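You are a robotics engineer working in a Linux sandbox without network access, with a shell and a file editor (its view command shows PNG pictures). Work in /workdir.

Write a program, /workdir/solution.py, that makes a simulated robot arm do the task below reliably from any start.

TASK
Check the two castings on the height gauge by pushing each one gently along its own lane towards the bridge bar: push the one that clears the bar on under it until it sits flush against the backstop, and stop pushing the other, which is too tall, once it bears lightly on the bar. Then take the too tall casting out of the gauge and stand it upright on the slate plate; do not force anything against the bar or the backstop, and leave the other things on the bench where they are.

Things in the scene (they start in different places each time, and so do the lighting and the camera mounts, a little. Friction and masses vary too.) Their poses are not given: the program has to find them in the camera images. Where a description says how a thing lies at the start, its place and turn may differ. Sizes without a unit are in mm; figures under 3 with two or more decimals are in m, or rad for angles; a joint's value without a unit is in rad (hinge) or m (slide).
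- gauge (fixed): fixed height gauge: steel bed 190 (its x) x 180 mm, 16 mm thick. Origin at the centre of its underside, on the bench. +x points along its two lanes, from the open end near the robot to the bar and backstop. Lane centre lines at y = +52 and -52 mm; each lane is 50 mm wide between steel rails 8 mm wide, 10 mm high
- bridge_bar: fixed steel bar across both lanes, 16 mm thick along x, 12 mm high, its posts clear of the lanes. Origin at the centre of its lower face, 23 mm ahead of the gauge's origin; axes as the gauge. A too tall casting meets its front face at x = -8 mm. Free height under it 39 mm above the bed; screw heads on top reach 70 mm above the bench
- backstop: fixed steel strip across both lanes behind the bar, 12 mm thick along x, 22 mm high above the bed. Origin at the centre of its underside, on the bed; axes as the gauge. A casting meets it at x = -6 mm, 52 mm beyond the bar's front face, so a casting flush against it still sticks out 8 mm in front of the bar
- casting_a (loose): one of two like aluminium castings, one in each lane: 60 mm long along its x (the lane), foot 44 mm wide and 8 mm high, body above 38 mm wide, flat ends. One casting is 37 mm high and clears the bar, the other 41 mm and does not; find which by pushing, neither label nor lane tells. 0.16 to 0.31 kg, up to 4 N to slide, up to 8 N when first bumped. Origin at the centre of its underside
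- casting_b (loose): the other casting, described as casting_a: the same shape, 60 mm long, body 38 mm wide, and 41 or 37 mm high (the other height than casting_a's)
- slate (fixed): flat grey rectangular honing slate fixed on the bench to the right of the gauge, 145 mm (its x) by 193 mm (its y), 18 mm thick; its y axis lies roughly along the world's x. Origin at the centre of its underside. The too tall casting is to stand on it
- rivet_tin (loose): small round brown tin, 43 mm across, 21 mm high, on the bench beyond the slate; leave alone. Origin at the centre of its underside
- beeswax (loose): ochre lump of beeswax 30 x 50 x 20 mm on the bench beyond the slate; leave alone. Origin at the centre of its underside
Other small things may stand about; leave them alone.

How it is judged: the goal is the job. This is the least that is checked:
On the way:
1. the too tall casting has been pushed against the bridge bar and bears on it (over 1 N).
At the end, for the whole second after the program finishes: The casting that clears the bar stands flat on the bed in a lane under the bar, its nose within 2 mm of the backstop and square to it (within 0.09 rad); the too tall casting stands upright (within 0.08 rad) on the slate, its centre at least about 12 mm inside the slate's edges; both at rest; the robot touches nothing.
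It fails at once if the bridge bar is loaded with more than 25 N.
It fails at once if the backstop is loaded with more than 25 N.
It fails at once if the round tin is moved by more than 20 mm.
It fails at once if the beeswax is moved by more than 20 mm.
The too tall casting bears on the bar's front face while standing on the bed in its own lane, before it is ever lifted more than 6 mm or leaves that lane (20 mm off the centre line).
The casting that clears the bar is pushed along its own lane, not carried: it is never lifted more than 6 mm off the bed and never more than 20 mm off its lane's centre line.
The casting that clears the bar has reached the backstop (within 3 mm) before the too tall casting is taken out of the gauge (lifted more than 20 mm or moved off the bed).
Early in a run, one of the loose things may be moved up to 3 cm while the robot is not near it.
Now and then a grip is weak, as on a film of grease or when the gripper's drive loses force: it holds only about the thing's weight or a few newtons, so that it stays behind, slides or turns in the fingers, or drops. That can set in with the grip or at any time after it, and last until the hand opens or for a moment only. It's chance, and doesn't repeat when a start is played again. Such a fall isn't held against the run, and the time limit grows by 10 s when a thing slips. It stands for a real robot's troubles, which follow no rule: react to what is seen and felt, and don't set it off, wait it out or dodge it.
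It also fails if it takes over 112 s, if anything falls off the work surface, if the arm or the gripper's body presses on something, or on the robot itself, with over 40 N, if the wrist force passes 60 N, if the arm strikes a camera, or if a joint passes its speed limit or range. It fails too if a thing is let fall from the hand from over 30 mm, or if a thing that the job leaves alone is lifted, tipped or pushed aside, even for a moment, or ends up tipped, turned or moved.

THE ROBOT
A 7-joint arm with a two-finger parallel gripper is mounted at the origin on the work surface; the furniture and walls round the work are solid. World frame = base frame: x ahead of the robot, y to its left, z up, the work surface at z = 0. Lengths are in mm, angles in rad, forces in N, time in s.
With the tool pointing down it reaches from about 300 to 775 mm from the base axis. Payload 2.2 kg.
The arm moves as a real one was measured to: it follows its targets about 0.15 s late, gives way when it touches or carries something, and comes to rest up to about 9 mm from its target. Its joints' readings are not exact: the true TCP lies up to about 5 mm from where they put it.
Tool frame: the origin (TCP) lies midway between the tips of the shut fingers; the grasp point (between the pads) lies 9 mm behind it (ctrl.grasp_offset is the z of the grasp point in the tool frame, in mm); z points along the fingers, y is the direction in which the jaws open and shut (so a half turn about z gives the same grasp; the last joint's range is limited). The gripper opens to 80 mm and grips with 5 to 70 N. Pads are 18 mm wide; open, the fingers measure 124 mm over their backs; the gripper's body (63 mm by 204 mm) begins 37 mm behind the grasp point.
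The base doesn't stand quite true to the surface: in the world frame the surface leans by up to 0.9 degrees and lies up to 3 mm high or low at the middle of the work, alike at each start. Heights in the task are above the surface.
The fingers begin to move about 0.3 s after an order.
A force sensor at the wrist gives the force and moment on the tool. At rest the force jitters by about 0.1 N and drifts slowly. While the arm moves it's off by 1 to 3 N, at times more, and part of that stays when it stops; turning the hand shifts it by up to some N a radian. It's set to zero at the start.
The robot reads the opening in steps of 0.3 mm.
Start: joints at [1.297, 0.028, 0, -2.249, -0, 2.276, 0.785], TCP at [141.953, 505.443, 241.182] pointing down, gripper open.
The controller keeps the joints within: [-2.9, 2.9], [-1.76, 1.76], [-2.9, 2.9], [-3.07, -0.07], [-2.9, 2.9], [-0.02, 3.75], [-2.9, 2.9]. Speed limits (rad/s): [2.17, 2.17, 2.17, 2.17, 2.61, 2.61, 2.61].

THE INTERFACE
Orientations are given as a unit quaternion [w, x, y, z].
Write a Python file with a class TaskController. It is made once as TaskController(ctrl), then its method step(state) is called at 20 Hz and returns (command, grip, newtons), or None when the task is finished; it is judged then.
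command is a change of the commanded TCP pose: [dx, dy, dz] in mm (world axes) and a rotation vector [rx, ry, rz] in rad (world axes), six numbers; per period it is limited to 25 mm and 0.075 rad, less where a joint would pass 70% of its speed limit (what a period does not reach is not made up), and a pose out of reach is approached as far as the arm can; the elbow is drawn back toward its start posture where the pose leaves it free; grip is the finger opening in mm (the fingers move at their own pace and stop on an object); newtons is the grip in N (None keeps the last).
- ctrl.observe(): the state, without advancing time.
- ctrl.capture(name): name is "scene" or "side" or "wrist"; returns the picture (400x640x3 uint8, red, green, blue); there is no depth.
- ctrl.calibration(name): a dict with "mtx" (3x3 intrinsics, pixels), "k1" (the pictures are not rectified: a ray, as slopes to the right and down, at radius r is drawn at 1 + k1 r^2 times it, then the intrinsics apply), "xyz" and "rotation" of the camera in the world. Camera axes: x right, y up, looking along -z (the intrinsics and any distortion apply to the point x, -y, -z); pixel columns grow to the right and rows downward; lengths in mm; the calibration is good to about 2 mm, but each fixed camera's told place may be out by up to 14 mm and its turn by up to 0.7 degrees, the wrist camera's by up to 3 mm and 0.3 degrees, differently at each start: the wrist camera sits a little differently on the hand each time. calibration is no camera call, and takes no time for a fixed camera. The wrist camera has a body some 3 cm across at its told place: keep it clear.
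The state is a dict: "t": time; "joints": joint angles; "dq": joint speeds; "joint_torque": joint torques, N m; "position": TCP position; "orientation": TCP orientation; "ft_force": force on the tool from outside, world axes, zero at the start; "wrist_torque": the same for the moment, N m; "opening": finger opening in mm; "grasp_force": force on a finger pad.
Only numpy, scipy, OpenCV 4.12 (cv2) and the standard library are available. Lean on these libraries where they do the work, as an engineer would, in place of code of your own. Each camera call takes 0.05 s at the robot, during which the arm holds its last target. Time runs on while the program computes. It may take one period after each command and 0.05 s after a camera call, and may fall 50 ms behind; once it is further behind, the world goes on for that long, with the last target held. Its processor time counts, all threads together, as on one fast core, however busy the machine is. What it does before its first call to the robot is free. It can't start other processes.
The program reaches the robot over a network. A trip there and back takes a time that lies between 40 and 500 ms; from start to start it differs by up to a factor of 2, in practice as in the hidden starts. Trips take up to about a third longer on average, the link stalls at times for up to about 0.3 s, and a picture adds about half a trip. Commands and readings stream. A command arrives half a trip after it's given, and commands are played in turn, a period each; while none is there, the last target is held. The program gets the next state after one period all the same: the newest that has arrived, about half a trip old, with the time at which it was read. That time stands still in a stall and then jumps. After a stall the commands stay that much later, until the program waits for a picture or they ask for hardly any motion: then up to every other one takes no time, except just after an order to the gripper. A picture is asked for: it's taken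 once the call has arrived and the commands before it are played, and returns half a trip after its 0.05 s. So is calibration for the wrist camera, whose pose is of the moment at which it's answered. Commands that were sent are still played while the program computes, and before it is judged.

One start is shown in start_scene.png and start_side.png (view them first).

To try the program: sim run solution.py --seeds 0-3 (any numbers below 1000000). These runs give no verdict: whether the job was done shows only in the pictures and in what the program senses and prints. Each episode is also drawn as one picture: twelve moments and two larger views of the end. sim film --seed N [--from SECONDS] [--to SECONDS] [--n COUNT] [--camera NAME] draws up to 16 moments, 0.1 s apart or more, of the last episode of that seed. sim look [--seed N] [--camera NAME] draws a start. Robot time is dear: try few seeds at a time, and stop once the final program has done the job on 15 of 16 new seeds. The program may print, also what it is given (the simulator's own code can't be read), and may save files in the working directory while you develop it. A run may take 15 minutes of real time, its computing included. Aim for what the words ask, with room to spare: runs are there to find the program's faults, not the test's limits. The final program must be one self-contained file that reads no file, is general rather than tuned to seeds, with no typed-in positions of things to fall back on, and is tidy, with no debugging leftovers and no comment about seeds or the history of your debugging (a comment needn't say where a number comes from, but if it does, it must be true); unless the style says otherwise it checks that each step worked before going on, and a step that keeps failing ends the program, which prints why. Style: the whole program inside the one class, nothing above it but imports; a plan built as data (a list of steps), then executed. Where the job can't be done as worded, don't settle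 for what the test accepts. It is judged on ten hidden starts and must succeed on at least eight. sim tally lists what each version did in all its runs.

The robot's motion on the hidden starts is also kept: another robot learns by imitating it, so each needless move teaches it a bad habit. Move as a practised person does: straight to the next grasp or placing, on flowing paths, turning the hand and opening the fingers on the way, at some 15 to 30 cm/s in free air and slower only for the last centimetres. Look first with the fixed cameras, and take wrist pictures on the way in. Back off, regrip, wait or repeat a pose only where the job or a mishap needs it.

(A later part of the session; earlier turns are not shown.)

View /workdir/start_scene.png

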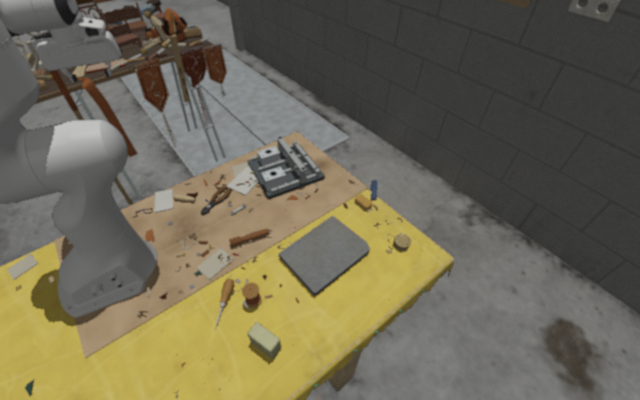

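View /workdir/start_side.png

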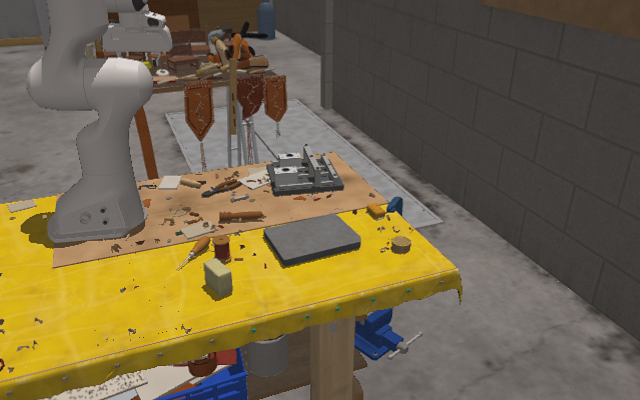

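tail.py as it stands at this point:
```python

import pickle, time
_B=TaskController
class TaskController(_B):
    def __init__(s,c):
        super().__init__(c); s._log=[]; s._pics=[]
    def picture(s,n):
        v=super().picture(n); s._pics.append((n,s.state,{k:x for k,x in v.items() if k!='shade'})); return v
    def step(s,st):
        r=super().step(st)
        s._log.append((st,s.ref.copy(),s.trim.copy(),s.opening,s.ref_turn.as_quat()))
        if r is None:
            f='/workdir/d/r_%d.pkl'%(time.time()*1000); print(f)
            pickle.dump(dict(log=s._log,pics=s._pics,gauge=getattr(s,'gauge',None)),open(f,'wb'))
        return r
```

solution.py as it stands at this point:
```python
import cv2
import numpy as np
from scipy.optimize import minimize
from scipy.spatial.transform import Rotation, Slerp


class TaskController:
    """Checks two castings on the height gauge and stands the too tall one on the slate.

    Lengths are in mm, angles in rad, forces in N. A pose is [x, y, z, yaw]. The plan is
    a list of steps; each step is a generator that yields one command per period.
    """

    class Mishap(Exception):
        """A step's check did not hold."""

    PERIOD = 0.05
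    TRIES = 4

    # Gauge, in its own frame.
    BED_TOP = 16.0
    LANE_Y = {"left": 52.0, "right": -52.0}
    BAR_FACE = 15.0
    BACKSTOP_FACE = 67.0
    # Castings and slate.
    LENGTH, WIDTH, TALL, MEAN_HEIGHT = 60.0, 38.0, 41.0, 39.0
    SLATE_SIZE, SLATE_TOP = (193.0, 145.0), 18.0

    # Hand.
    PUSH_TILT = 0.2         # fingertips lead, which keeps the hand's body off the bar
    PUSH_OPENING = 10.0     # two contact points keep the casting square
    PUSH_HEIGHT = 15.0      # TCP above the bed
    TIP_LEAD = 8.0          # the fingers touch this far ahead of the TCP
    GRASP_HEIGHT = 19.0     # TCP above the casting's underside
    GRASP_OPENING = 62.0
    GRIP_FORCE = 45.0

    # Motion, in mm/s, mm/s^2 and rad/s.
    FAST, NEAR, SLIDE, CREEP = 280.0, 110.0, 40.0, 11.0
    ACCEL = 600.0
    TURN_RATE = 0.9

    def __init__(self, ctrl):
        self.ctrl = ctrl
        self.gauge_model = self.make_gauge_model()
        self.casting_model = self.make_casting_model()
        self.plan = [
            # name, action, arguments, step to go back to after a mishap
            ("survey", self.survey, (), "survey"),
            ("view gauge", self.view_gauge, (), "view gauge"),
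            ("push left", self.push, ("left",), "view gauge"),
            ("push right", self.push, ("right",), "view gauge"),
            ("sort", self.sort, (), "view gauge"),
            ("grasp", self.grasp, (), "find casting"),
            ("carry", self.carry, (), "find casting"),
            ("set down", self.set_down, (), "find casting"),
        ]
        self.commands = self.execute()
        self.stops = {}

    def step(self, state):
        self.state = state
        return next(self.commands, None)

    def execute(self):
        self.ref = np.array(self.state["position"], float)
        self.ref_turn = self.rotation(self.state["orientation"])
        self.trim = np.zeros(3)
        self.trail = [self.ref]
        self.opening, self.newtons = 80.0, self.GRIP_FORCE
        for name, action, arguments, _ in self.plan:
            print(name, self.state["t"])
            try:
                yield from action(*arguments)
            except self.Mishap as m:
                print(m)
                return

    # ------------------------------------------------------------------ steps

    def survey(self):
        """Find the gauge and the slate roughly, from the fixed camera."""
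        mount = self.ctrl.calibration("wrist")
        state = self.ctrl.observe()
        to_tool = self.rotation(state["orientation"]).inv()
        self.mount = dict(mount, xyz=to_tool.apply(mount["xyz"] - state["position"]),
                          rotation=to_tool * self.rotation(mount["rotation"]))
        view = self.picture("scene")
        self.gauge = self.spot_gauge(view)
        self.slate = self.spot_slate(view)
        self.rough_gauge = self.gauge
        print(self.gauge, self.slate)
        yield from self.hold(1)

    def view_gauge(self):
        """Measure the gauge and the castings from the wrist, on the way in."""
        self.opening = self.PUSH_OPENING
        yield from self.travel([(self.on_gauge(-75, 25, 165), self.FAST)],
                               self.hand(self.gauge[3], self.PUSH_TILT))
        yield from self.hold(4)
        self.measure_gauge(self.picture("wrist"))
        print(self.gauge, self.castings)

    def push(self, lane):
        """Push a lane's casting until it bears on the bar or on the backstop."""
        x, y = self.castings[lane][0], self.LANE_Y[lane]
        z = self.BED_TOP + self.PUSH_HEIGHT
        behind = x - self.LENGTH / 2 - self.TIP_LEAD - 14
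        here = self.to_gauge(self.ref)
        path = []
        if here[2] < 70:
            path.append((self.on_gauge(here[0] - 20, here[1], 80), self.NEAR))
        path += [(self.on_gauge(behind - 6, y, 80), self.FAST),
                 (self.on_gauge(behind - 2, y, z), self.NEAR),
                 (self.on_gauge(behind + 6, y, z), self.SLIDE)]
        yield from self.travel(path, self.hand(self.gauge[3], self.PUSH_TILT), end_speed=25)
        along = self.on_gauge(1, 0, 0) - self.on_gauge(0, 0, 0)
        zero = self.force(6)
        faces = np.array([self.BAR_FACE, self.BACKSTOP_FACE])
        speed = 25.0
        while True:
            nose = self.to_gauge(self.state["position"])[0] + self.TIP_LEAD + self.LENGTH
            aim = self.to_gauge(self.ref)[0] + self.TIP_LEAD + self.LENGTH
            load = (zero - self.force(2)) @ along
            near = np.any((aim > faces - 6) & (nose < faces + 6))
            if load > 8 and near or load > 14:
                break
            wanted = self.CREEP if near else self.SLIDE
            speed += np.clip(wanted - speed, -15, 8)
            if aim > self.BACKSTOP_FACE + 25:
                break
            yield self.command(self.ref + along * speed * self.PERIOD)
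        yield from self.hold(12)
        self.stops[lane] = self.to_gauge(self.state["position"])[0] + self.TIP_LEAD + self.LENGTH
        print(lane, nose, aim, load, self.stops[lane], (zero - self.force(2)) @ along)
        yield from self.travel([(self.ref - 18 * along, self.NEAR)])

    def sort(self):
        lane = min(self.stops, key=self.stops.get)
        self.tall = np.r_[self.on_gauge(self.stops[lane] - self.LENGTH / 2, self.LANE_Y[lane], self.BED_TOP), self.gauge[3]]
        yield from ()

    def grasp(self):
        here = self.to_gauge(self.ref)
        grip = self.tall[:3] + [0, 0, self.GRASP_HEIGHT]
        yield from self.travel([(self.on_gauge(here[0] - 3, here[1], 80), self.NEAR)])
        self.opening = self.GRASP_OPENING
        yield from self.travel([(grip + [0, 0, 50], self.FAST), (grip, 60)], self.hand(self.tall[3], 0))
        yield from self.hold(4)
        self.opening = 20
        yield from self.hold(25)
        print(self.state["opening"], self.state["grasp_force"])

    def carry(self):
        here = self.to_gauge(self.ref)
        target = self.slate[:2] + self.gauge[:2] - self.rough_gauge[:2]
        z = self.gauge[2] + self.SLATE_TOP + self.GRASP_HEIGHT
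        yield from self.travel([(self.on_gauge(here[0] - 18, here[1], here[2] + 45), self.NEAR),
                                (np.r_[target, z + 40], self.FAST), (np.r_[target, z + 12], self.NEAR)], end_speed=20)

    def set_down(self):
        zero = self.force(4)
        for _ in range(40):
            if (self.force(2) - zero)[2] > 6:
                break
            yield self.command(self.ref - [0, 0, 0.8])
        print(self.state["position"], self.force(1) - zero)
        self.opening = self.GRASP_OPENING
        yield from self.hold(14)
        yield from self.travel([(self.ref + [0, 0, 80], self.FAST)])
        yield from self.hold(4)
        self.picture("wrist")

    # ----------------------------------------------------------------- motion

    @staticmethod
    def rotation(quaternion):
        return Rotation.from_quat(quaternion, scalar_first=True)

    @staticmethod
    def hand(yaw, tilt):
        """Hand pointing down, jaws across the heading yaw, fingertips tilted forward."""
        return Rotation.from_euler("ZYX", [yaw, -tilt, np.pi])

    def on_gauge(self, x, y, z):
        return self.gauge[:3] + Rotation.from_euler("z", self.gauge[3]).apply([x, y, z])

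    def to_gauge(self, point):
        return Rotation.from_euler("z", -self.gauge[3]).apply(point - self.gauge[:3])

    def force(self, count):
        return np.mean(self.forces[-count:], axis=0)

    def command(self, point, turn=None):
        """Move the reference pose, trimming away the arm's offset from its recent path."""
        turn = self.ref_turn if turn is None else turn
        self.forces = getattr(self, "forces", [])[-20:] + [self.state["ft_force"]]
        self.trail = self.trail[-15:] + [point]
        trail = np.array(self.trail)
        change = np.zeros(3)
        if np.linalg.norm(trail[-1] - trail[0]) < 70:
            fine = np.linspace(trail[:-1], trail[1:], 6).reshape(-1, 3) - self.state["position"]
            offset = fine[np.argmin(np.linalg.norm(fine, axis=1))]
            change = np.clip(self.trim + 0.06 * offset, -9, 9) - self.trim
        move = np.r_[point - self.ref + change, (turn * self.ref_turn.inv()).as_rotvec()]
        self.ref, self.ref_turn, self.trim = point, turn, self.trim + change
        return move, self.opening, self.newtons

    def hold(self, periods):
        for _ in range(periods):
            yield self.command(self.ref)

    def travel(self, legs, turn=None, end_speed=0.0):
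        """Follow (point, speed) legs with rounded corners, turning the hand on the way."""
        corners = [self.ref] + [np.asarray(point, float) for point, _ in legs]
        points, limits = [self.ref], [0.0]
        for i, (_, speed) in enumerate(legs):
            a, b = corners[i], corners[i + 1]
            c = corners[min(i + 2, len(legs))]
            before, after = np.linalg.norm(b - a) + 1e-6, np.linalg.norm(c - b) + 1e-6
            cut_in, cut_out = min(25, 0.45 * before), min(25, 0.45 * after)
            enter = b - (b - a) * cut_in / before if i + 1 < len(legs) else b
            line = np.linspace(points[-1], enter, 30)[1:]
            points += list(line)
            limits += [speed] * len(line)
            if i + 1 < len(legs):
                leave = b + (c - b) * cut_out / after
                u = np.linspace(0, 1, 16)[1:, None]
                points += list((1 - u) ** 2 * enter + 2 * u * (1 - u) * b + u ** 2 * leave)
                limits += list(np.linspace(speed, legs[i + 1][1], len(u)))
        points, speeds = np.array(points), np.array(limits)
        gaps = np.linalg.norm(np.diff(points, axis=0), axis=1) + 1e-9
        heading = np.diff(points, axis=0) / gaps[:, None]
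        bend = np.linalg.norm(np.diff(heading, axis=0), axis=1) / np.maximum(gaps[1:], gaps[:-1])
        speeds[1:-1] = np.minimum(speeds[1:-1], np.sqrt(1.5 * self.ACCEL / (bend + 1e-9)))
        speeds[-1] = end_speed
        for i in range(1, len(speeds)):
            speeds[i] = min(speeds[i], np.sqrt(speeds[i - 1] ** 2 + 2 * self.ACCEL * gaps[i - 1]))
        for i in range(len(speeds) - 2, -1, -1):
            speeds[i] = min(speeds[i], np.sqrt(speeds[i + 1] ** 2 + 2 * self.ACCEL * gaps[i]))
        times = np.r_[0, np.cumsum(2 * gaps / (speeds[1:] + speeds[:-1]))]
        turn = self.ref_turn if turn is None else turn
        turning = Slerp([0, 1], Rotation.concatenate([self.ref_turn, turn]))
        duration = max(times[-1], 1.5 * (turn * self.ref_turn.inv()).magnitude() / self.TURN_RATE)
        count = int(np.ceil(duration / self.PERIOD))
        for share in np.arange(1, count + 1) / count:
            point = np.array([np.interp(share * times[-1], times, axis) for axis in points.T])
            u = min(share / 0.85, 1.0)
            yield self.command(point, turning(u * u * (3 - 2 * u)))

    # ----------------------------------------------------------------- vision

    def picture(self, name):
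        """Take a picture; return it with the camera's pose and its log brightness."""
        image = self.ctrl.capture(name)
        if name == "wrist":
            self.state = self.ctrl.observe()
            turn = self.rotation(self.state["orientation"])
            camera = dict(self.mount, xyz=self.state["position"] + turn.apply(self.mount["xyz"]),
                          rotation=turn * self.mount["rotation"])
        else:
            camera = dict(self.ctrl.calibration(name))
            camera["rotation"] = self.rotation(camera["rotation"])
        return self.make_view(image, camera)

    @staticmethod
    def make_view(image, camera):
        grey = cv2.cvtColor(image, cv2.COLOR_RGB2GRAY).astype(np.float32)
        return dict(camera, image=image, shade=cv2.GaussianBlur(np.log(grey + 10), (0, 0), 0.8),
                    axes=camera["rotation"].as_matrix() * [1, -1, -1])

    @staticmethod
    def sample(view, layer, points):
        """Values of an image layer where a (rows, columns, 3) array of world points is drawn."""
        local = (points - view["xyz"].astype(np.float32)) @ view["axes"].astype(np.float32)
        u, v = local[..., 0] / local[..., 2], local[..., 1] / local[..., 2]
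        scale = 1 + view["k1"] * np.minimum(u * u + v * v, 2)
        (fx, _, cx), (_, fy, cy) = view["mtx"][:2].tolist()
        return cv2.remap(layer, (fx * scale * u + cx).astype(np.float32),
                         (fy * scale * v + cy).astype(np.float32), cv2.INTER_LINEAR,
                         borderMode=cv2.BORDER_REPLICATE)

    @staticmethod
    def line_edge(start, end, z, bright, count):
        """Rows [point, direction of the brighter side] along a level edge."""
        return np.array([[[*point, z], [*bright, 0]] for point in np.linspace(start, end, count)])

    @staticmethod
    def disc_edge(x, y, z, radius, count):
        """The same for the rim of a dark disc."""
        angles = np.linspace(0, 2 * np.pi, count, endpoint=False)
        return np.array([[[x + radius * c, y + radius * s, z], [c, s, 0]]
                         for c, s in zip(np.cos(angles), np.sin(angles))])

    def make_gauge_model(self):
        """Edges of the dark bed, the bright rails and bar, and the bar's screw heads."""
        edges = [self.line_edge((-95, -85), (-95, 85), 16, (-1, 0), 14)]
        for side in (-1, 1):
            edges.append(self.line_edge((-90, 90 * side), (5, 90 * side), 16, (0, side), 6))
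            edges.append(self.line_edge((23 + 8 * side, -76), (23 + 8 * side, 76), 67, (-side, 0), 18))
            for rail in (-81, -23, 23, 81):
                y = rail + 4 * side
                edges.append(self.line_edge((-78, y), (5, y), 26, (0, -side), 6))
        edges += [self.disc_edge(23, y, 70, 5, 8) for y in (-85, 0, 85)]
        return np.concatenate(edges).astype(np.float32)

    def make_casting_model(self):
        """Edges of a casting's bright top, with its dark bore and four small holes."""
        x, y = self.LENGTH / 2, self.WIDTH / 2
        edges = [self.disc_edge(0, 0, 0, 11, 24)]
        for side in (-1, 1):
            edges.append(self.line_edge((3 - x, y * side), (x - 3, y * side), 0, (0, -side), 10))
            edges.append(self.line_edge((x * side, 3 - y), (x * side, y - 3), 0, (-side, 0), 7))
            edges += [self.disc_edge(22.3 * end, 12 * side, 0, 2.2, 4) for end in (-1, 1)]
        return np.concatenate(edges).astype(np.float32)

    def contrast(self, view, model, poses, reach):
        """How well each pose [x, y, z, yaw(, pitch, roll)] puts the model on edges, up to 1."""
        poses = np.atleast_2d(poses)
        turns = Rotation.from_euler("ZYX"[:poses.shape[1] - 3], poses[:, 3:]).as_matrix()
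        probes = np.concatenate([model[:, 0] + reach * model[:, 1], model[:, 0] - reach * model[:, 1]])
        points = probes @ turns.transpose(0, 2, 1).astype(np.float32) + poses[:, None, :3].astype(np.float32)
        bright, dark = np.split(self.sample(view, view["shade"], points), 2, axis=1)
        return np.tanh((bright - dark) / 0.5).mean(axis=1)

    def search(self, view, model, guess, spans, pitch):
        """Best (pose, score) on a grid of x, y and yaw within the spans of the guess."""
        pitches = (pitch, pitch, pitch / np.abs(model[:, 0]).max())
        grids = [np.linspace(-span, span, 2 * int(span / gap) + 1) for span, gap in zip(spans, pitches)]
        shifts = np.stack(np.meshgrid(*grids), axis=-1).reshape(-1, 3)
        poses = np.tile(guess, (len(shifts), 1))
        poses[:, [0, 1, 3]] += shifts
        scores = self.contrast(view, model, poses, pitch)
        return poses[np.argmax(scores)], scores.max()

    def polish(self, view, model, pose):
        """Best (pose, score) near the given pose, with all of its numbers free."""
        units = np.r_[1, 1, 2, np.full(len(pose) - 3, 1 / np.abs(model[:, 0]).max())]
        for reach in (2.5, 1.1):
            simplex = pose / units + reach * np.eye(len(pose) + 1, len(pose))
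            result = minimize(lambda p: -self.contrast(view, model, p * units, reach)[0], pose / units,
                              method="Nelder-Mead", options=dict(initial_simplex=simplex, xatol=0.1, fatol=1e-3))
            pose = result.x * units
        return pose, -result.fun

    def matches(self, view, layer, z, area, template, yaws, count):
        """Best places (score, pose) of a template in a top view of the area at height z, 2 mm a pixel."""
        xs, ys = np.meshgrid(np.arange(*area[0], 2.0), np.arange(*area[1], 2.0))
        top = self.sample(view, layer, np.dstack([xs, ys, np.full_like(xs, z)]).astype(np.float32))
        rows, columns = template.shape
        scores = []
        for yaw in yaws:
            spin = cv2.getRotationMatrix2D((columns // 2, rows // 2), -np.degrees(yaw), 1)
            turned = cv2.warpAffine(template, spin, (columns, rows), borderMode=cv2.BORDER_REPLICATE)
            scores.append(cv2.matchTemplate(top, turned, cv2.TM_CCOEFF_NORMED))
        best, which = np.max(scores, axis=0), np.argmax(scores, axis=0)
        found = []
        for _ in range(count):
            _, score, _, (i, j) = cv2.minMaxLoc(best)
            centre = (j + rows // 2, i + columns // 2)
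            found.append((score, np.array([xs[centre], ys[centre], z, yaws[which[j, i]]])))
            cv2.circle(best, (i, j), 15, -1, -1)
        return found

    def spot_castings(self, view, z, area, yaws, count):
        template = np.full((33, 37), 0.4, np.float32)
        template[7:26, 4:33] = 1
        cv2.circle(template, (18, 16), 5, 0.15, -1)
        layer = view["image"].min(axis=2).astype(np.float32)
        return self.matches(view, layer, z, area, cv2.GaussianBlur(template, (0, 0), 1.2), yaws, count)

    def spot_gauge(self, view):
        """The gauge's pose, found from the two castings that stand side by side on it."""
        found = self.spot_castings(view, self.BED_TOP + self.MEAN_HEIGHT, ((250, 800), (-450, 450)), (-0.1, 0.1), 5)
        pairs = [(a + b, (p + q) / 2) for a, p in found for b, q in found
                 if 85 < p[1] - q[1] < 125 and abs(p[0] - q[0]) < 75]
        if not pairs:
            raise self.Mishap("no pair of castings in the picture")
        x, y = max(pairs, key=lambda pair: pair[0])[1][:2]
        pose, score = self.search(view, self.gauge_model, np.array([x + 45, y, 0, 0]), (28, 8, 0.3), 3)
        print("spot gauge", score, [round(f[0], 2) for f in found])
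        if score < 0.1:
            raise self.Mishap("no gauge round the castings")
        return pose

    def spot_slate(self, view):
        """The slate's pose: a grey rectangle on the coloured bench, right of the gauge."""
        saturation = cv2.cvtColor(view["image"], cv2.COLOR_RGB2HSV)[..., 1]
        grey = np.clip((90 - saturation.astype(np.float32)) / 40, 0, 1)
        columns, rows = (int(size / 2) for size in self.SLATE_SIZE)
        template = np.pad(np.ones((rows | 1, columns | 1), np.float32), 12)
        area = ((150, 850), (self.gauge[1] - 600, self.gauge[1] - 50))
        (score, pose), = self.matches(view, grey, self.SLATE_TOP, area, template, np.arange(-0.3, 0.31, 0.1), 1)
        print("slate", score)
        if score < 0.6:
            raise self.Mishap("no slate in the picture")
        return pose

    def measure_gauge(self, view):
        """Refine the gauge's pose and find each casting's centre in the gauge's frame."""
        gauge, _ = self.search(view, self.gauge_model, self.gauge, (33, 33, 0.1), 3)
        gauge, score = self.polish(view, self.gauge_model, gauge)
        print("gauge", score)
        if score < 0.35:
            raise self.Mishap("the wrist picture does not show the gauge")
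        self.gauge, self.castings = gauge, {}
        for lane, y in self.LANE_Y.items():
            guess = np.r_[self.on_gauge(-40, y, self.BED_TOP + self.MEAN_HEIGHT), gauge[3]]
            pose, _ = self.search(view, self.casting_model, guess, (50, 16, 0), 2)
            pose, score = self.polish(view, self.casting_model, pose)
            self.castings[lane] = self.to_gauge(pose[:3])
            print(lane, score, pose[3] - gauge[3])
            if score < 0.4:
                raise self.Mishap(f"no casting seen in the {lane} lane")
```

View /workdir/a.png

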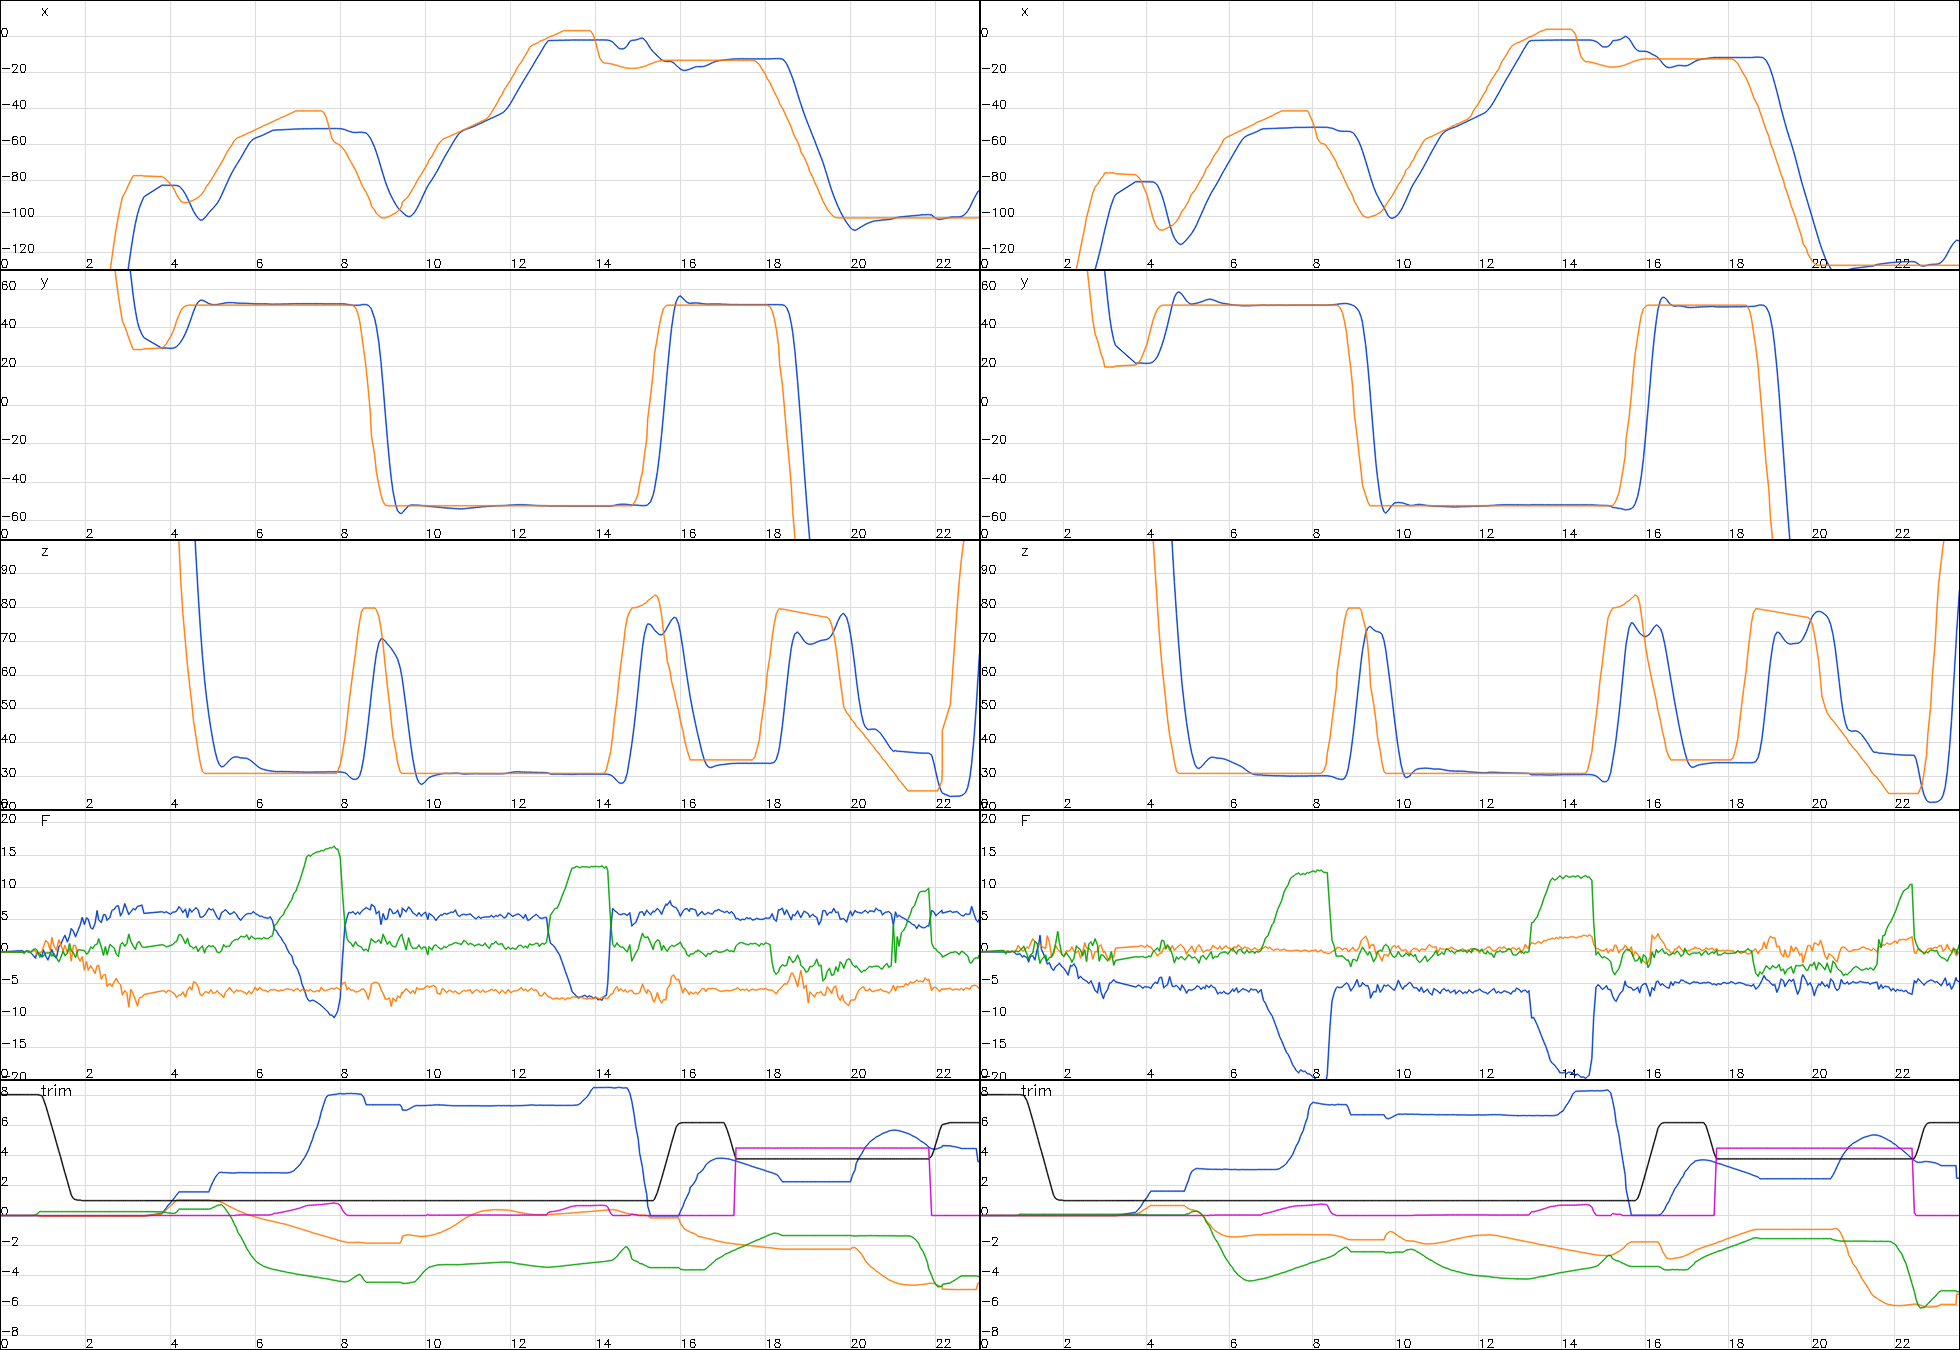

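```bash
cd /workdir; python3 - <<'E'
s=open('solution.py').read()
a=s.index('    # ----------------------------------------------------------------- vision')
vision=s[a:]
head='''from collections import Counter, deque

import cv2
import numpy as np
from scipy.optimize import minimize
from scipy.spatial.transform import Rotation, Slerp


class TaskController:
    """Checks two castings on the height gauge and stands the too tall one on the slate.

    Lengths are in mm, angles in rad, forces in N. A pose is [x, y, z, yaw(, pitch, roll)];
    a casting's pose is that of its top face. The plan is a list of steps, and a step that
    moves the arm is a generator of one command per period.
    """

    class Mishap(Exception):
        """A step's check did not hold."""

    PERIOD = 0.05
    TRIES = 4

    # The gauge, in its own frame.
    BED_TOP = 16.0
    LANE_Y = {"left": 52.0, "right": -52.0}
    FACE_X = {"bar": 15.0, "backstop": 67.0}
    CLEAR_Z = 86.0          # the fingertips pass over the castings at this height
    # The castings and the slate.
    LENGTH, WIDTH, TALL, MEAN_HEIGHT = 60.0, 38.0, 41.0, 39.0
    SLATE_SIZE, SLATE_TOP = (193.0, 145.0), 18.0

    # Pushing.
    PUSH_TILT = 0.25        # the fingertips lead, which keeps the hand's body off the bar
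    PUSH_OPENING = 10.0     # two contact points keep the casting square
    PUSH_HEIGHT = 17.0      # TCP above the bed
    TIP_LEAD = 9.0          # the fingers touch this far ahead of the TCP
    FACE_MARGIN = 6.0       # doubt about where a casting meets the bar or the backstop
    BEARING, JAMMED = 3.5, 10.0
    # Gripping.
    GRASP_DEPTH = 20.0      # TCP below the casting's top
    OPEN, SHUT = 66.0, 26.0
    GRIP_FORCE = 45.0

    # Motion, in mm/s, mm/s^2 and rad/s.
    FAST, NEAR, SLIDE, CREEP = 280.0, 150.0, 40.0, 10.0
    ACCEL = 600.0
    TURN_RATE = 0.9

    def __init__(self, ctrl):
        self.ctrl = ctrl
        self.gauge_model = self.make_gauge_model()
        self.casting_model = self.make_casting_model()
        self.plan = [
            # name, action, arguments, step to go on from after a mishap
            ("survey", self.survey, (), "survey"),
            ("view gauge", self.view_gauge, (), "view gauge"),
            ("push left", self.push, ("left",), "view gauge"),
            ("push right", self.push, ("right",), "view gauge"),
            ("sort", self.sort, (), "view gauge"),
            ("reach", self.reach, (), "view casting"),
            ("grip", self.grip, (), "view casting"),
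            ("check grip", self.check_grip, (), "reach"),
            ("carry", self.carry, (), "view casting"),
            ("set down", self.set_down, (), "view casting"),
            ("view casting", self.view_casting, (), "view casting"),
            ("check result", self.check_result, (), "reach"),
        ]
        self.mishaps = Counter()
        self.stops = {}                     # lane: (face its casting bore on, x of its nose)
        self.forces = deque(maxlen=30)
        self.trail = deque(maxlen=16)       # recent reference positions
        self.trim = np.zeros(3)
        self.opening = 80.0
        self.commands = self.execute()

    def step(self, state):
        self.state = state
        self.forces.append(state["ft_force"])
        return next(self.commands, None)

    def execute(self):
        """Run the plan; a step that keeps failing ends it."""
        self.ref = np.array(self.state["position"], float)
        self.ref_turn = self.rotation(self.state["orientation"])
        self.trail.append(self.ref)
        names = [name for name, *_ in self.plan]
        index = 0
        while index < len(self.plan):
            name, action, arguments, resume = self.plan[index]
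            try:
                yield from action(*arguments) or ()
                index += 1
            except self.Mishap as mishap:
                self.mishaps[name] += 1
                print(f"{self.state['t']:.1f} s, {name}: {mishap}")
                if self.mishaps[name] >= self.TRIES:
                    print(f"Giving up: '{name}' failed {self.TRIES} times.")
                    return
                index = names.index(resume)
        print("Done: one casting is against the backstop, the too tall one stands on the slate.")

    # ------------------------------------------------------------------ steps

    def survey(self):
        """Find the gauge and the slate roughly, from the fixed camera."""
        mount = self.ctrl.calibration("wrist")
        to_tool = self.rotation(self.state["orientation"]).inv()
        self.mount = dict(mount, xyz=to_tool.apply(mount["xyz"] - self.state["position"]),
                          rotation=to_tool * self.rotation(mount["rotation"]))
        view = self.picture("scene")
        self.gauge = self.spot_gauge(view)
        self.slate = self.spot_slate(view)

    def view_gauge(self):
        """Measure the gauge and the castings from the wrist, on the way in."""
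        self.opening = self.PUSH_OPENING
        height = 190 + 20 * self.mishaps["view gauge"]
        yield from self.travel(self.way_out() + [(self.on_gauge(-92, 45, height), self.FAST)],
                               self.hand(self.gauge[3], self.PUSH_TILT))
        yield from self.hold(4)
        self.measure_gauge(self.picture("wrist"))

    def push(self, lane):
        """Come down behind a lane's casting and push it until it bears on something."""
        if lane in self.stops:
            return
        y, z = self.LANE_Y[lane], self.BED_TOP + self.PUSH_HEIGHT
        touch = self.castings[lane][0] - self.LENGTH / 2 - self.TIP_LEAD
        legs = self.way_out() + [(self.on_gauge(touch - 18, y, self.CLEAR_Z), self.FAST),
                                 (self.on_gauge(touch - 16, y, z), self.NEAR),
                                 (self.on_gauge(touch - 6, y, z), self.SLIDE)]
        yield from self.travel(legs, self.hand(self.gauge[3], self.PUSH_TILT), self.SLIDE, self.watch_below)
        face = yield from self.slide()
        self.stops[lane] = face, self.nose(self.state["position"])
        print(f"The {lane} casting bears on the {face}.")

    def slide(self):
        """Advance along the lane, creeping where a face may be met; return the face met."""
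        along = self.on_gauge(1, 0, 0) - self.on_gauge(0, 0, 0)
        speed, free = self.SLIDE, deque(list(self.forces)[-8:], maxlen=20)
        while self.nose(self.ref) < self.FACE_X["backstop"] + 25:
            nose, aim = self.nose(self.state["position"]), self.nose(self.ref)
            sliding = np.median(free, axis=0)
            extra = self.force(3) - sliding
            load = -extra @ along
            face = next((name for name, x in self.FACE_X.items() if abs(nose - x) < self.FACE_MARGIN), None)
            if face is None:
                free.append(self.force(1))
                if load > self.JAMMED:
                    raise self.Mishap("the casting sticks in its lane")
            elif load > self.BEARING:
                yield from self.hold(5)
                stayed = abs(self.nose(self.state["position"]) - nose) < 2
                if stayed and (sliding - self.force(3)) @ along > self.BEARING:
                    return face
                continue
            close = any(aim > x - self.FACE_MARGIN and nose < x + self.FACE_MARGIN for x in self.FACE_X.values())
            wanted = self.CREEP if close or load > self.BEARING else self.SLIDE
            speed += np.clip(wanted - speed, -15, 8)
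            # Under load the wrist sags; easing upward keeps the fingers from pinning the casting down.
            ease = np.clip(0.15 * (extra[2] - 1), 0, 0.4) if load > 1.5 else 0.0
            yield self.command(self.ref + along * speed * self.PERIOD + [0, 0, ease], trim=not close)
        raise self.Mishap("nothing was felt at the end of the lane")

    def sort(self):
        """Exactly one casting must have stopped at the bar, and the other at the backstop."""
        lanes = {face: lane for lane, (face, _) in self.stops.items()}
        if len(lanes) < 2:
            self.stops.clear()
            raise self.Mishap("both castings stopped at the same face")
        lane = lanes["bar"]
        top = self.on_gauge(self.stops[lane][1] - self.LENGTH / 2, self.LANE_Y[lane], self.BED_TOP + self.TALL)
        self.tall = np.r_[top, self.gauge[3], 0, 0]
        self.pushing = True

    def reach(self):
        """Bring the open fingers round the too tall casting."""
        self.opening = self.OPEN
        turn = self.hand(self.tall[3], -self.tall[4])
        target = self.tall[:3] + turn.apply([0, 0, self.GRASP_DEPTH])
        beside = abs(self.to_gauge(self.ref)[1] - self.to_gauge(target)[1]) < self.WIDTH
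        pushing, self.pushing = self.pushing, False
        if self.ref[2] < self.tall[2] and beside:
            # Already level with it: open clear of its tail and slide the fingers past its sides.
            if pushing:
                yield from self.travel(self.way_out()[:1])
            yield from self.wait_for(lambda: self.state["opening"] > self.WIDTH + 8, "the fingers do not open")
            legs = [(target, self.NEAR)]
        else:
            above = target - turn.apply([0, 0, self.GRASP_DEPTH + 32])
            legs = self.way_out() + [(above, self.FAST), ((above + 3 * target) / 4, self.NEAR), (target, self.SLIDE)]
        yield from self.travel(legs, turn, watch=self.watch_below)

    def grip(self):
        self.opening = self.SHUT
        yield from self.wait_for(lambda: self.state["opening"] < self.WIDTH + 3, "the fingers do not close on it")
        yield from self.hold(3)
        self.watch_grip()

    def check_grip(self):
        if self.state["grasp_force"] < self.GRIP_FORCE / 3:
            raise self.Mishap("the grip is too weak to lift with")

    def carry(self):
        """Lift the casting away from the bar and take it to just above the slate's middle."""
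        x, y, z = self.to_gauge(self.ref)
        rest = self.slate[:3] + [0, 0, self.TALL - self.GRASP_DEPTH]
        on_bed = y > -115
        legs = [(self.on_gauge(x - 20 * on_bed, y, z + 48), self.NEAR)]
        if on_bed:
            # Leave the gauge's side well in front of the bar's post.
            goal = self.to_gauge(rest)
            side = np.interp(-115, (goal[1], y), (goal[0], x - 20))
            legs.append((self.on_gauge(min(side, -35), -115, z + 44), self.FAST))
        legs += [(rest + [0, 0, 40], self.FAST), (rest + [0, 0, 18], self.NEAR / 2), (rest + [0, 0, 9], self.SLIDE)]
        yield from self.travel(legs, self.hand(self.tall[3], 0), 1.5 * self.CREEP, self.watch_grip)

    def set_down(self):
        """Lower the casting until the slate carries it, then let go."""
        hanging = np.median(list(self.forces)[-20:], axis=0)[2]
        floor = self.ref[2] - 32
        while self.force(3)[2] - hanging < self.BEARING:
            self.watch_grip()
            if self.ref[2] < floor:
                raise self.Mishap("the slate was not felt")
            yield self.command(self.ref - [0, 0, 1.5 * self.CREEP * self.PERIOD])
        self.opening = self.OPEN
        yield from self.travel([(np.r_[self.ref[:2], self.state["position"][2] - 1], self.SLIDE)])
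        yield from self.wait_for(lambda: self.state["opening"] > self.WIDTH + 6, "the fingers do not open")

    def view_casting(self):
        """Rise over where the too tall casting was last known to be and find it."""
        self.opening = self.OPEN
        yield from self.wait_for(lambda: self.state["opening"] > self.WIDTH + 6, "the fingers do not open")
        above = np.r_[self.tall[:2], self.gauge[2] + 130 + 50 * self.mishaps["view casting"]]
        legs = [(above, self.FAST)]
        if self.ref[2] < self.CLEAR_Z:
            legs.insert(0, (np.r_[self.ref[:2], self.gauge[2] + self.CLEAR_Z + 10], self.NEAR))
        yield from self.travel(legs)
        yield from self.hold(4)
        self.tall = self.find_casting(self.picture("wrist"))

    def check_result(self):
        offset = Rotation.from_euler("z", -self.slate[3]).apply(self.tall[:3] - self.slate[:3])
        inside = np.all(np.abs(offset[:2]) < np.array(self.SLATE_SIZE) / 2 - 35)
        if not inside or abs(offset[2] - self.TALL) > 10 or np.hypot(*self.tall[4:]) > 0.25:
            raise self.Mishap("the casting does not stand on the slate yet")

    def watch_below(self):
        heights = np.array(self.forces)[:, 2]
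        if self.force(2)[2] - np.median(heights) > 12:
            raise self.Mishap("the fingers came down on something")

    def watch_grip(self):
        """Keep track of the casting while it is held."""
        if self.state["opening"] < self.WIDTH - 4:
            raise self.Mishap("the casting is not between the fingers")
        self.tall[:2] = self.state["position"][:2]

    # ----------------------------------------------------------------- motion

    @staticmethod
    def rotation(quaternion):
        return Rotation.from_quat(quaternion, scalar_first=True)

    @staticmethod
    def hand(yaw, tilt):
        """Hand pointing down, jaws across the heading yaw, fingertips tilted forward."""
        return Rotation.from_euler("ZYX", [yaw, -tilt, np.pi])

    def on_gauge(self, x, y, z):
        return self.gauge[:3] + Rotation.from_euler("z", self.gauge[3]).apply([x, y, z])

    def to_gauge(self, point):
        return Rotation.from_euler("z", -self.gauge[3]).apply(point - self.gauge[:3])

    def nose(self, tcp):
        """Gauge x of the nose of a casting pushed from this TCP position."""
        return self.to_gauge(tcp)[0] + self.TIP_LEAD + self.LENGTH

    def force(self, count):
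        return np.mean(list(self.forces)[-count:], axis=0)

    def way_out(self):
        """Legs back from a casting's tail and up out of the lane, if the fingers are in one."""
        x, y, z = self.to_gauge(self.ref)
        if z > self.CLEAR_Z:
            return []
        x = min(x, self.to_gauge(self.state["position"])[0]) - 16
        return [(self.on_gauge(x, y, z), self.NEAR), (self.on_gauge(x - 6, y, self.CLEAR_Z), self.NEAR)]

    def command(self, point, turn=None, trim=False):
        """Move the reference pose; at low speed, trim away the arm's offset from its recent path."""
        turn = self.ref_turn if turn is None else turn
        self.trail.append(point)
        trail, change = np.array(self.trail), np.zeros(3)
        if trim and np.linalg.norm(trail[-1] - trail[0]) < 70:
            offsets = np.linspace(trail[:-1], trail[1:], 6).reshape(-1, 3) - self.state["position"]
            offset = offsets[np.argmin(np.linalg.norm(offsets, axis=1))]
            change = np.clip(self.trim + 0.06 * offset, -6, 6) - self.trim
        move = np.r_[point - self.ref + change, (turn * self.ref_turn.inv()).as_rotvec()]
        self.ref, self.ref_turn, self.trim = point, turn, self.trim + change
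        return move, self.opening, self.GRIP_FORCE

    def hold(self, periods):
        for _ in range(periods):
            yield self.command(self.ref)

    def wait_for(self, condition, complaint):
        deadline = self.state["t"] + 2.5
        while not condition():
            if self.state["t"] > deadline:
                raise self.Mishap(complaint)
            yield self.command(self.ref)

    def travel(self, legs, turn=None, end_speed=0.0, watch=None):
        """Follow (point, speed) legs, turning the hand on the way; watch may raise a mishap."""
        points, speeds = self.round_corners(legs)
        times = self.time_path(points, speeds, end_speed)
        turn = self.ref_turn if turn is None else turn
        turning = Slerp([0, 1], Rotation.concatenate([self.ref_turn, turn]))
        duration = max(times[-1], 1.5 * (turn * self.ref_turn.inv()).magnitude() / self.TURN_RATE)
        count = int(np.ceil(duration / self.PERIOD))
        for share in np.arange(1, count + 1) / count:
            point = np.array([np.interp(share * times[-1], times, axis) for axis in points.T])
            u = min(share / 0.85, 1.0)
            yield self.command(point, turning(u * u * (3 - 2 * u)), trim=share * duration > 0.5)
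            if watch:
                watch()

    def round_corners(self, legs):
        """Closely spaced points along the legs, with Bezier corners, and their speed limits."""
        corners = [self.ref] + [point for point, _ in legs]
        points, speeds = [self.ref], [0.0]
        for a, b, c, (_, speed), (_, next_speed) in zip(corners, corners[1:], corners[2:], legs, legs[1:]):
            enter, leave = (b + (end - b) * min(0.45, 25 / (np.linalg.norm(end - b) + 1e-6)) for end in (a, c))
            u = np.linspace(0, 1, 16)[1:, None]
            points += [*np.linspace(points[-1], enter, 31)[1:],
                       *((1 - u) ** 2 * enter + 2 * u * (1 - u) * b + u ** 2 * leave)]
            speeds += [*[speed] * 30, *np.linspace(speed, next_speed, len(u))]
        points += [*np.linspace(points[-1], corners[-1], 31)[1:]]
        return np.array(points), np.array(speeds + [legs[-1][1]] * 30)

    def time_path(self, points, speeds, end_speed):
        """Arrival times at the points under the speed limits and the acceleration limit."""
        gaps = np.linalg.norm(np.diff(points, axis=0), axis=1) + 1e-9
        heading = np.diff(points, axis=0) / gaps[:, None]
        bend = np.linalg.norm(np.diff(heading, axis=0), axis=1) / np.maximum(gaps[1:], gaps[:-1])
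        speeds[1:-1] = np.minimum(speeds[1:-1], np.sqrt(1.5 * self.ACCEL / (bend + 1e-9)))
        speeds[-1] = end_speed
        gain = 2 * self.ACCEL * np.r_[0, np.cumsum(gaps)]
        squares = np.minimum.accumulate(speeds ** 2 - gain) + gain
        squares = np.minimum.accumulate((squares + gain)[::-1])[::-1] - gain
        speeds = np.sqrt(np.maximum(squares, 1e-6))
        return np.r_[0, np.cumsum(2 * gaps / (speeds[1:] + speeds[:-1]))]

'''
a=vision.index('    def spot_castings(')
vision=vision[:a]+'''    def spot_gauge(self, view):
        """The gauge's pose, found from the two castings that stand side by side on it."""
        template = np.full((33, 37), 0.4, np.float32)
        template[7:26, 4:33] = 1
        cv2.circle(template, (18, 16), 5, 0.15, -1)
        whiteness = view["image"].min(axis=2).astype(np.float32)
        found = self.matches(view, whiteness, self.BED_TOP + self.MEAN_HEIGHT, ((250, 800), (-450, 450)),
                             cv2.GaussianBlur(template, (0, 0), 1.2), (-0.1, 0.1), 5)
        pairs = [(a + b, (p + q) / 2) for a, p in found for b, q in found
                 if 80 < p[1] - q[1] < 130 and abs(p[0] - q[0]) < 75]
        if not pairs:
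            raise self.Mishap("no pair of castings in the picture")
        x, y = max(pairs, key=lambda pair: pair[0])[1][:2]
        pose, score = self.search(view, self.gauge_model, np.array([x + 45, y, 0, 0]), (28, 12, 0.3), 3)
        if score < 0.08:
            raise self.Mishap("no gauge round the castings")
        return pose

    def spot_slate(self, view):
        """The slate's pose: a grey rectangle on the coloured bench, right of the gauge."""
        saturation = cv2.cvtColor(view["image"], cv2.COLOR_RGB2HSV)[..., 1]
        grey = np.clip((90 - saturation.astype(np.float32)) / 40, 0, 1)
        columns, rows = (int(size / 2) | 1 for size in self.SLATE_SIZE)
        template = np.pad(np.ones((rows, columns), np.float32), 12)
        area = ((150, 850), (self.gauge[1] - 600, self.gauge[1] - 50))
        (score, pose), = self.matches(view, grey, self.SLATE_TOP, area, template, np.linspace(-0.3, 0.3, 7), 1)
        if score < 0.6:
            raise self.Mishap("no slate in the picture")
        return pose

    def measure_gauge(self, view):
        """Refine the gauge's pose and find, in its frame, the castings still to be pushed."""
        gauge, _ = self.search(view, self.gauge_model, self.gauge, (33, 33, 0.1), 3)
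        gauge, score = self.polish(view, self.gauge_model, gauge)
        if score < 0.35:
            raise self.Mishap("the wrist picture does not show the gauge")
        self.slate[:3] += gauge[:3] - self.gauge[:3]    # the fixed camera errs alike for both
        self.gauge, self.castings = gauge, {}
        for lane in self.LANE_Y.keys() - self.stops.keys():
            guess = np.r_[self.on_gauge(-45, self.LANE_Y[lane], self.BED_TOP + self.MEAN_HEIGHT), gauge[3]]
            pose, _ = self.search(view, self.casting_model, guess, (46, 16, 0), 2)
            pose, score = self.polish(view, self.casting_model, pose)
            if score < 0.4:
                raise self.Mishap(f"no casting seen in the {lane} lane")
            self.castings[lane] = self.to_gauge(pose[:3])

    def find_casting(self, view):
        """Full pose of the too tall casting, top up, on the slate, the gauge or the bench."""
        bore = np.ones((19, 19), np.float32)
        cv2.circle(bore, (9, 9), 5, 0, -1)
        tops = self.gauge[2] + self.TALL + np.array([0, 9, 18, 27])
        area = [(centre - 150, centre + 150) for centre in self.tall[:2]]
        eye, fits = view["xyz"], []
        for _, spot in self.matches(view, view["shade"], tops.mean(), area, bore, (0,), 5):
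            x, y, _ = self.to_gauge(spot[:3])
            if x > self.FACE_X["bar"] and abs(y) < 90:
                continue    # the other casting, behind the bar
            for top in tops:
                guess = np.r_[eye + (spot[:3] - eye) * (top - eye[2]) / (spot[2] - eye[2]), 0]
                fits.append(self.search(view, self.casting_model, guess, (2, 2, np.pi / 2), 2))
        fits.sort(key=lambda fit: -fit[1])
        fits = [self.polish(view, self.casting_model, np.r_[pose, 0, 0]) for pose, _ in fits[:3]]
        pose, score = max(fits, key=lambda fit: fit[1], default=(None, 0))
        if score < 0.45:
            raise self.Mishap("the top of the too tall casting is not to be seen")
        return pose
'''
open('solution.py','w').write(head+vision)
E
cat > tail.py <<'E'

import pickle, time
_B=TaskController
np.set_printoptions(precision=2,suppress=True)
class TaskController(_B):
    def __init__(s,c):
        super().__init__(c); s._log=[]; s._pics=[]
    def picture(s,n):
        v=super().picture(n); s._pics.append((n,s.state,{k:x for k,x in v.items() if k!='shade'})); return v
    def polish(s,v,m,p):
        r=super().polish(v,m,p); s._sc=getattr(s,'_sc',[])+[round(float(r[1]),2)]; return r
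    def find_casting(s,v):
        r=super().find_casting(v); print('found',r,'slate',s.slate,s._sc[-3:]); return r
    def measure_gauge(s,v):
        g=s.gauge; super().measure_gauge(v); print('gauge',s.gauge,s.gauge-g,s.castings,s._sc)
    def sort(s):
        print({k:round(float(v[1]),1) for k,v in s.stops.items()}); super().sort()
    def step(s,st):
        r=super().step(st)
        s._log.append((st,s.ref.copy(),s.trim.copy(),s.opening,s.ref_turn.as_quat()))
        if r is None:
            f='/workdir/d/r_%d.pkl'%(time.time()*1e6); print(f)
            pickle.dump(dict(log=s._log,pics=s._pics,gauge=getattr(s,'gauge',None)),open(f,'wb'))
        return r
E
mkdir -p d/old; mv d/r_* d/old; cat solution.py tail.py > dev.py; sim run dev.py --seeds 4-7
```

```text
seed 4: ran (22.37 s, 0.28 s of it while the program computed)
  peaks (forces smoothed over 0.04 s; joint_speed as a share of its limit): {'wrist_N': 16.37, 'joint_speed': 0.57}
  printed:
    gauge [524.32 -39.48  -3.94  -0.13] [15.65 -3.48 -3.94  0.04] {'left': array([-41.82,  52.45,  58.38]), 'right': array([-33.99, -52.41,  53.73])} [0.6, 0.8, 0.73]
    The left casting bears on the bar.
    The right casting bears on the backstop.
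    {'left': 14.0, 'right': 63.4}
    found [ 422.36 -315.29   56.87   -0.13   -0.01   -0.03] slate [ 423.65 -319.48   14.06    0.1 ] [0.68, 0.68, 0.68]
    Done: one casting is against the backstop, the too tall one stands on the slate.
    /workdir/d/r_1799219491683090.pkl
seed 5: ran (23.02 s, 0.3 s of it while the program computed)
  peaks (forces smoothed over 0.04 s; joint_speed as a share of its limit): {'wrist_N': 12.2, 'joint_speed': 0.53}
  printed:
    gauge [530.   -46.25  -1.02  -0.07] [10.67  4.75 -1.02  0.03] {'left': array([-58.1 ,  52.08,  51.06]), 'right': array([-58.09, -52.45,  54.42])} [0.63, 0.85, 0.74]
    The left casting bears on the backstop.
    The right casting bears on the bar.
    {'left': 65.6, 'right': 12.0}
    found [ 445.01 -345.86   57.79   -0.08   -0.01   -0.01] slate [ 450.67 -348.25   16.98    0.  ] [0.7, 0.69, 0.7]
    Done: one casting is against the backstop, the too tall one stands on the slate.
    /workdir/d/r_1799219492402573.pkl
seed 6: ran (27.81 s, 0.38 s of it while the program computed)
  peaks (forces smoothed over 0.04 s; joint_speed as a share of its limit): {'wrist_N': 13.65, 'joint_speed': 0.67}
  printed:
    gauge [472.81 -41.09   1.43  -0.04] [  1.25 -11.09   1.43   0.03] {'left': array([-30.36,  52.61,  52.74]), 'right': array([-39.75, -53.25,  56.83])} [0.69, 0.77, 0.76]
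    The left casting bears on the backstop.
    The right casting bears on the bar.
    {'left': 67.5, 'right': 13.5}
    16.1 s, carry: the casting is not between the fingers
    found [448.63 -92.27  53.86  -0.05   0.04   0.01] slate [ 403.25 -313.09   19.43   -0.1 ] [0.75, 0.75, 0.75]
    18.7 s, check result: the casting does not stand on the slate yet
    found [ 403.9  -304.75   56.28   -0.05    0.06    0.01] slate [ 403.25 -313.09   19.43   -0.1 ] [0.79, 0.74, 0.79]
    Done: one casting is against the backstop, the too tall one stands on the slate.
    /workdir/d/r_1799219499247999.pkl
seed 7: ran (38.15 s, 0.4 s of it while the program computed)
  peaks (forces smoothed over 0.04 s; joint_speed as a share of its limit): {'wrist_N': 27.3, 'joint_speed': 0.7}
  printed:
    gauge [505.36 -35.16   0.45  -0.08] [12.47  1.84  0.45  0.05] {'left': array([-50.92,  53.09,  56.19]), 'right': array([-35.88, -53.03,  51.27])} [0.63, 0.86, 0.8]
    The left casting bears on the bar.
    The right casting bears on the bar.
    {'left': 15.4, 'right': 13.4}
    10.6 s, sort: both castings stopped at the same face
    gauge [503.4  -35.92   0.04  -0.09] [-1.96 -0.75 -0.41 -0.  ] {'left': array([-14.88,  53.41,  56.4 ]), 'right': array([-14.41, -55.53,  51.57])} [0.63, 0.86, 0.8, 0.63, 0.87, 0.82]
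    18.7 s, push left: nothing was felt at the end of the lane
    gauge [503.32 -35.34   0.06  -0.09] [-0.08  0.57  0.02  0.  ] {'left': array([-16.62,  53.84,  55.82]), 'right': array([-14.21, -56.05,  50.  ])} [0.63, 0.86, 0.8, 0.63, 0.87, 0.82, 0.64, 0.86, 0.81]
    24.5 s, push left: the casting sticks in its lane
    gauge [503.45 -34.88  -0.3   -0.08] [ 0.13  0.46 -0.36  0.  ] {'left': array([-19.34,  53.18,  56.61]), 'right': array([-14.36, -55.87,  50.73])} [0.63, 0.86, 0.8, 0.63, 0.87, 0.82, 0.64, 0.86, 0.81, 0.64, 0.86, 0.81]
    30.5 s, push left: the casting sticks in its lane
    gauge [503.45 -35.98  -0.21  -0.08] [-0.   -1.1   0.09 -0.  ] {'left': array([-20.44,  52.72,  56.62]), 'right': array([-14.44, -55.59,  51.2 ])} [0.63, 0.86, 0.8, 0.63, 0.87, 0.82, 0.64, 0.86, 0.81, 0.64, 0.86, 0.81, 0.63, 0.86, 0.81]
    36.6 s, push left: the casting sticks in its lane
    Giving up: 'push left' failed 4 times.
    /workdir/d/r_1799219503197594.pkl
seed 4 drawn, picture: /workdir/pics/film_16_4.png
seed 5 drawn, picture: /workdir/pics/film_16_5.png
seed 6 drawn, picture: /workdir/pics/film_16_6.png
seed 7 drawn, picture: /workdir/pics/film_16_7.png
4 run
```

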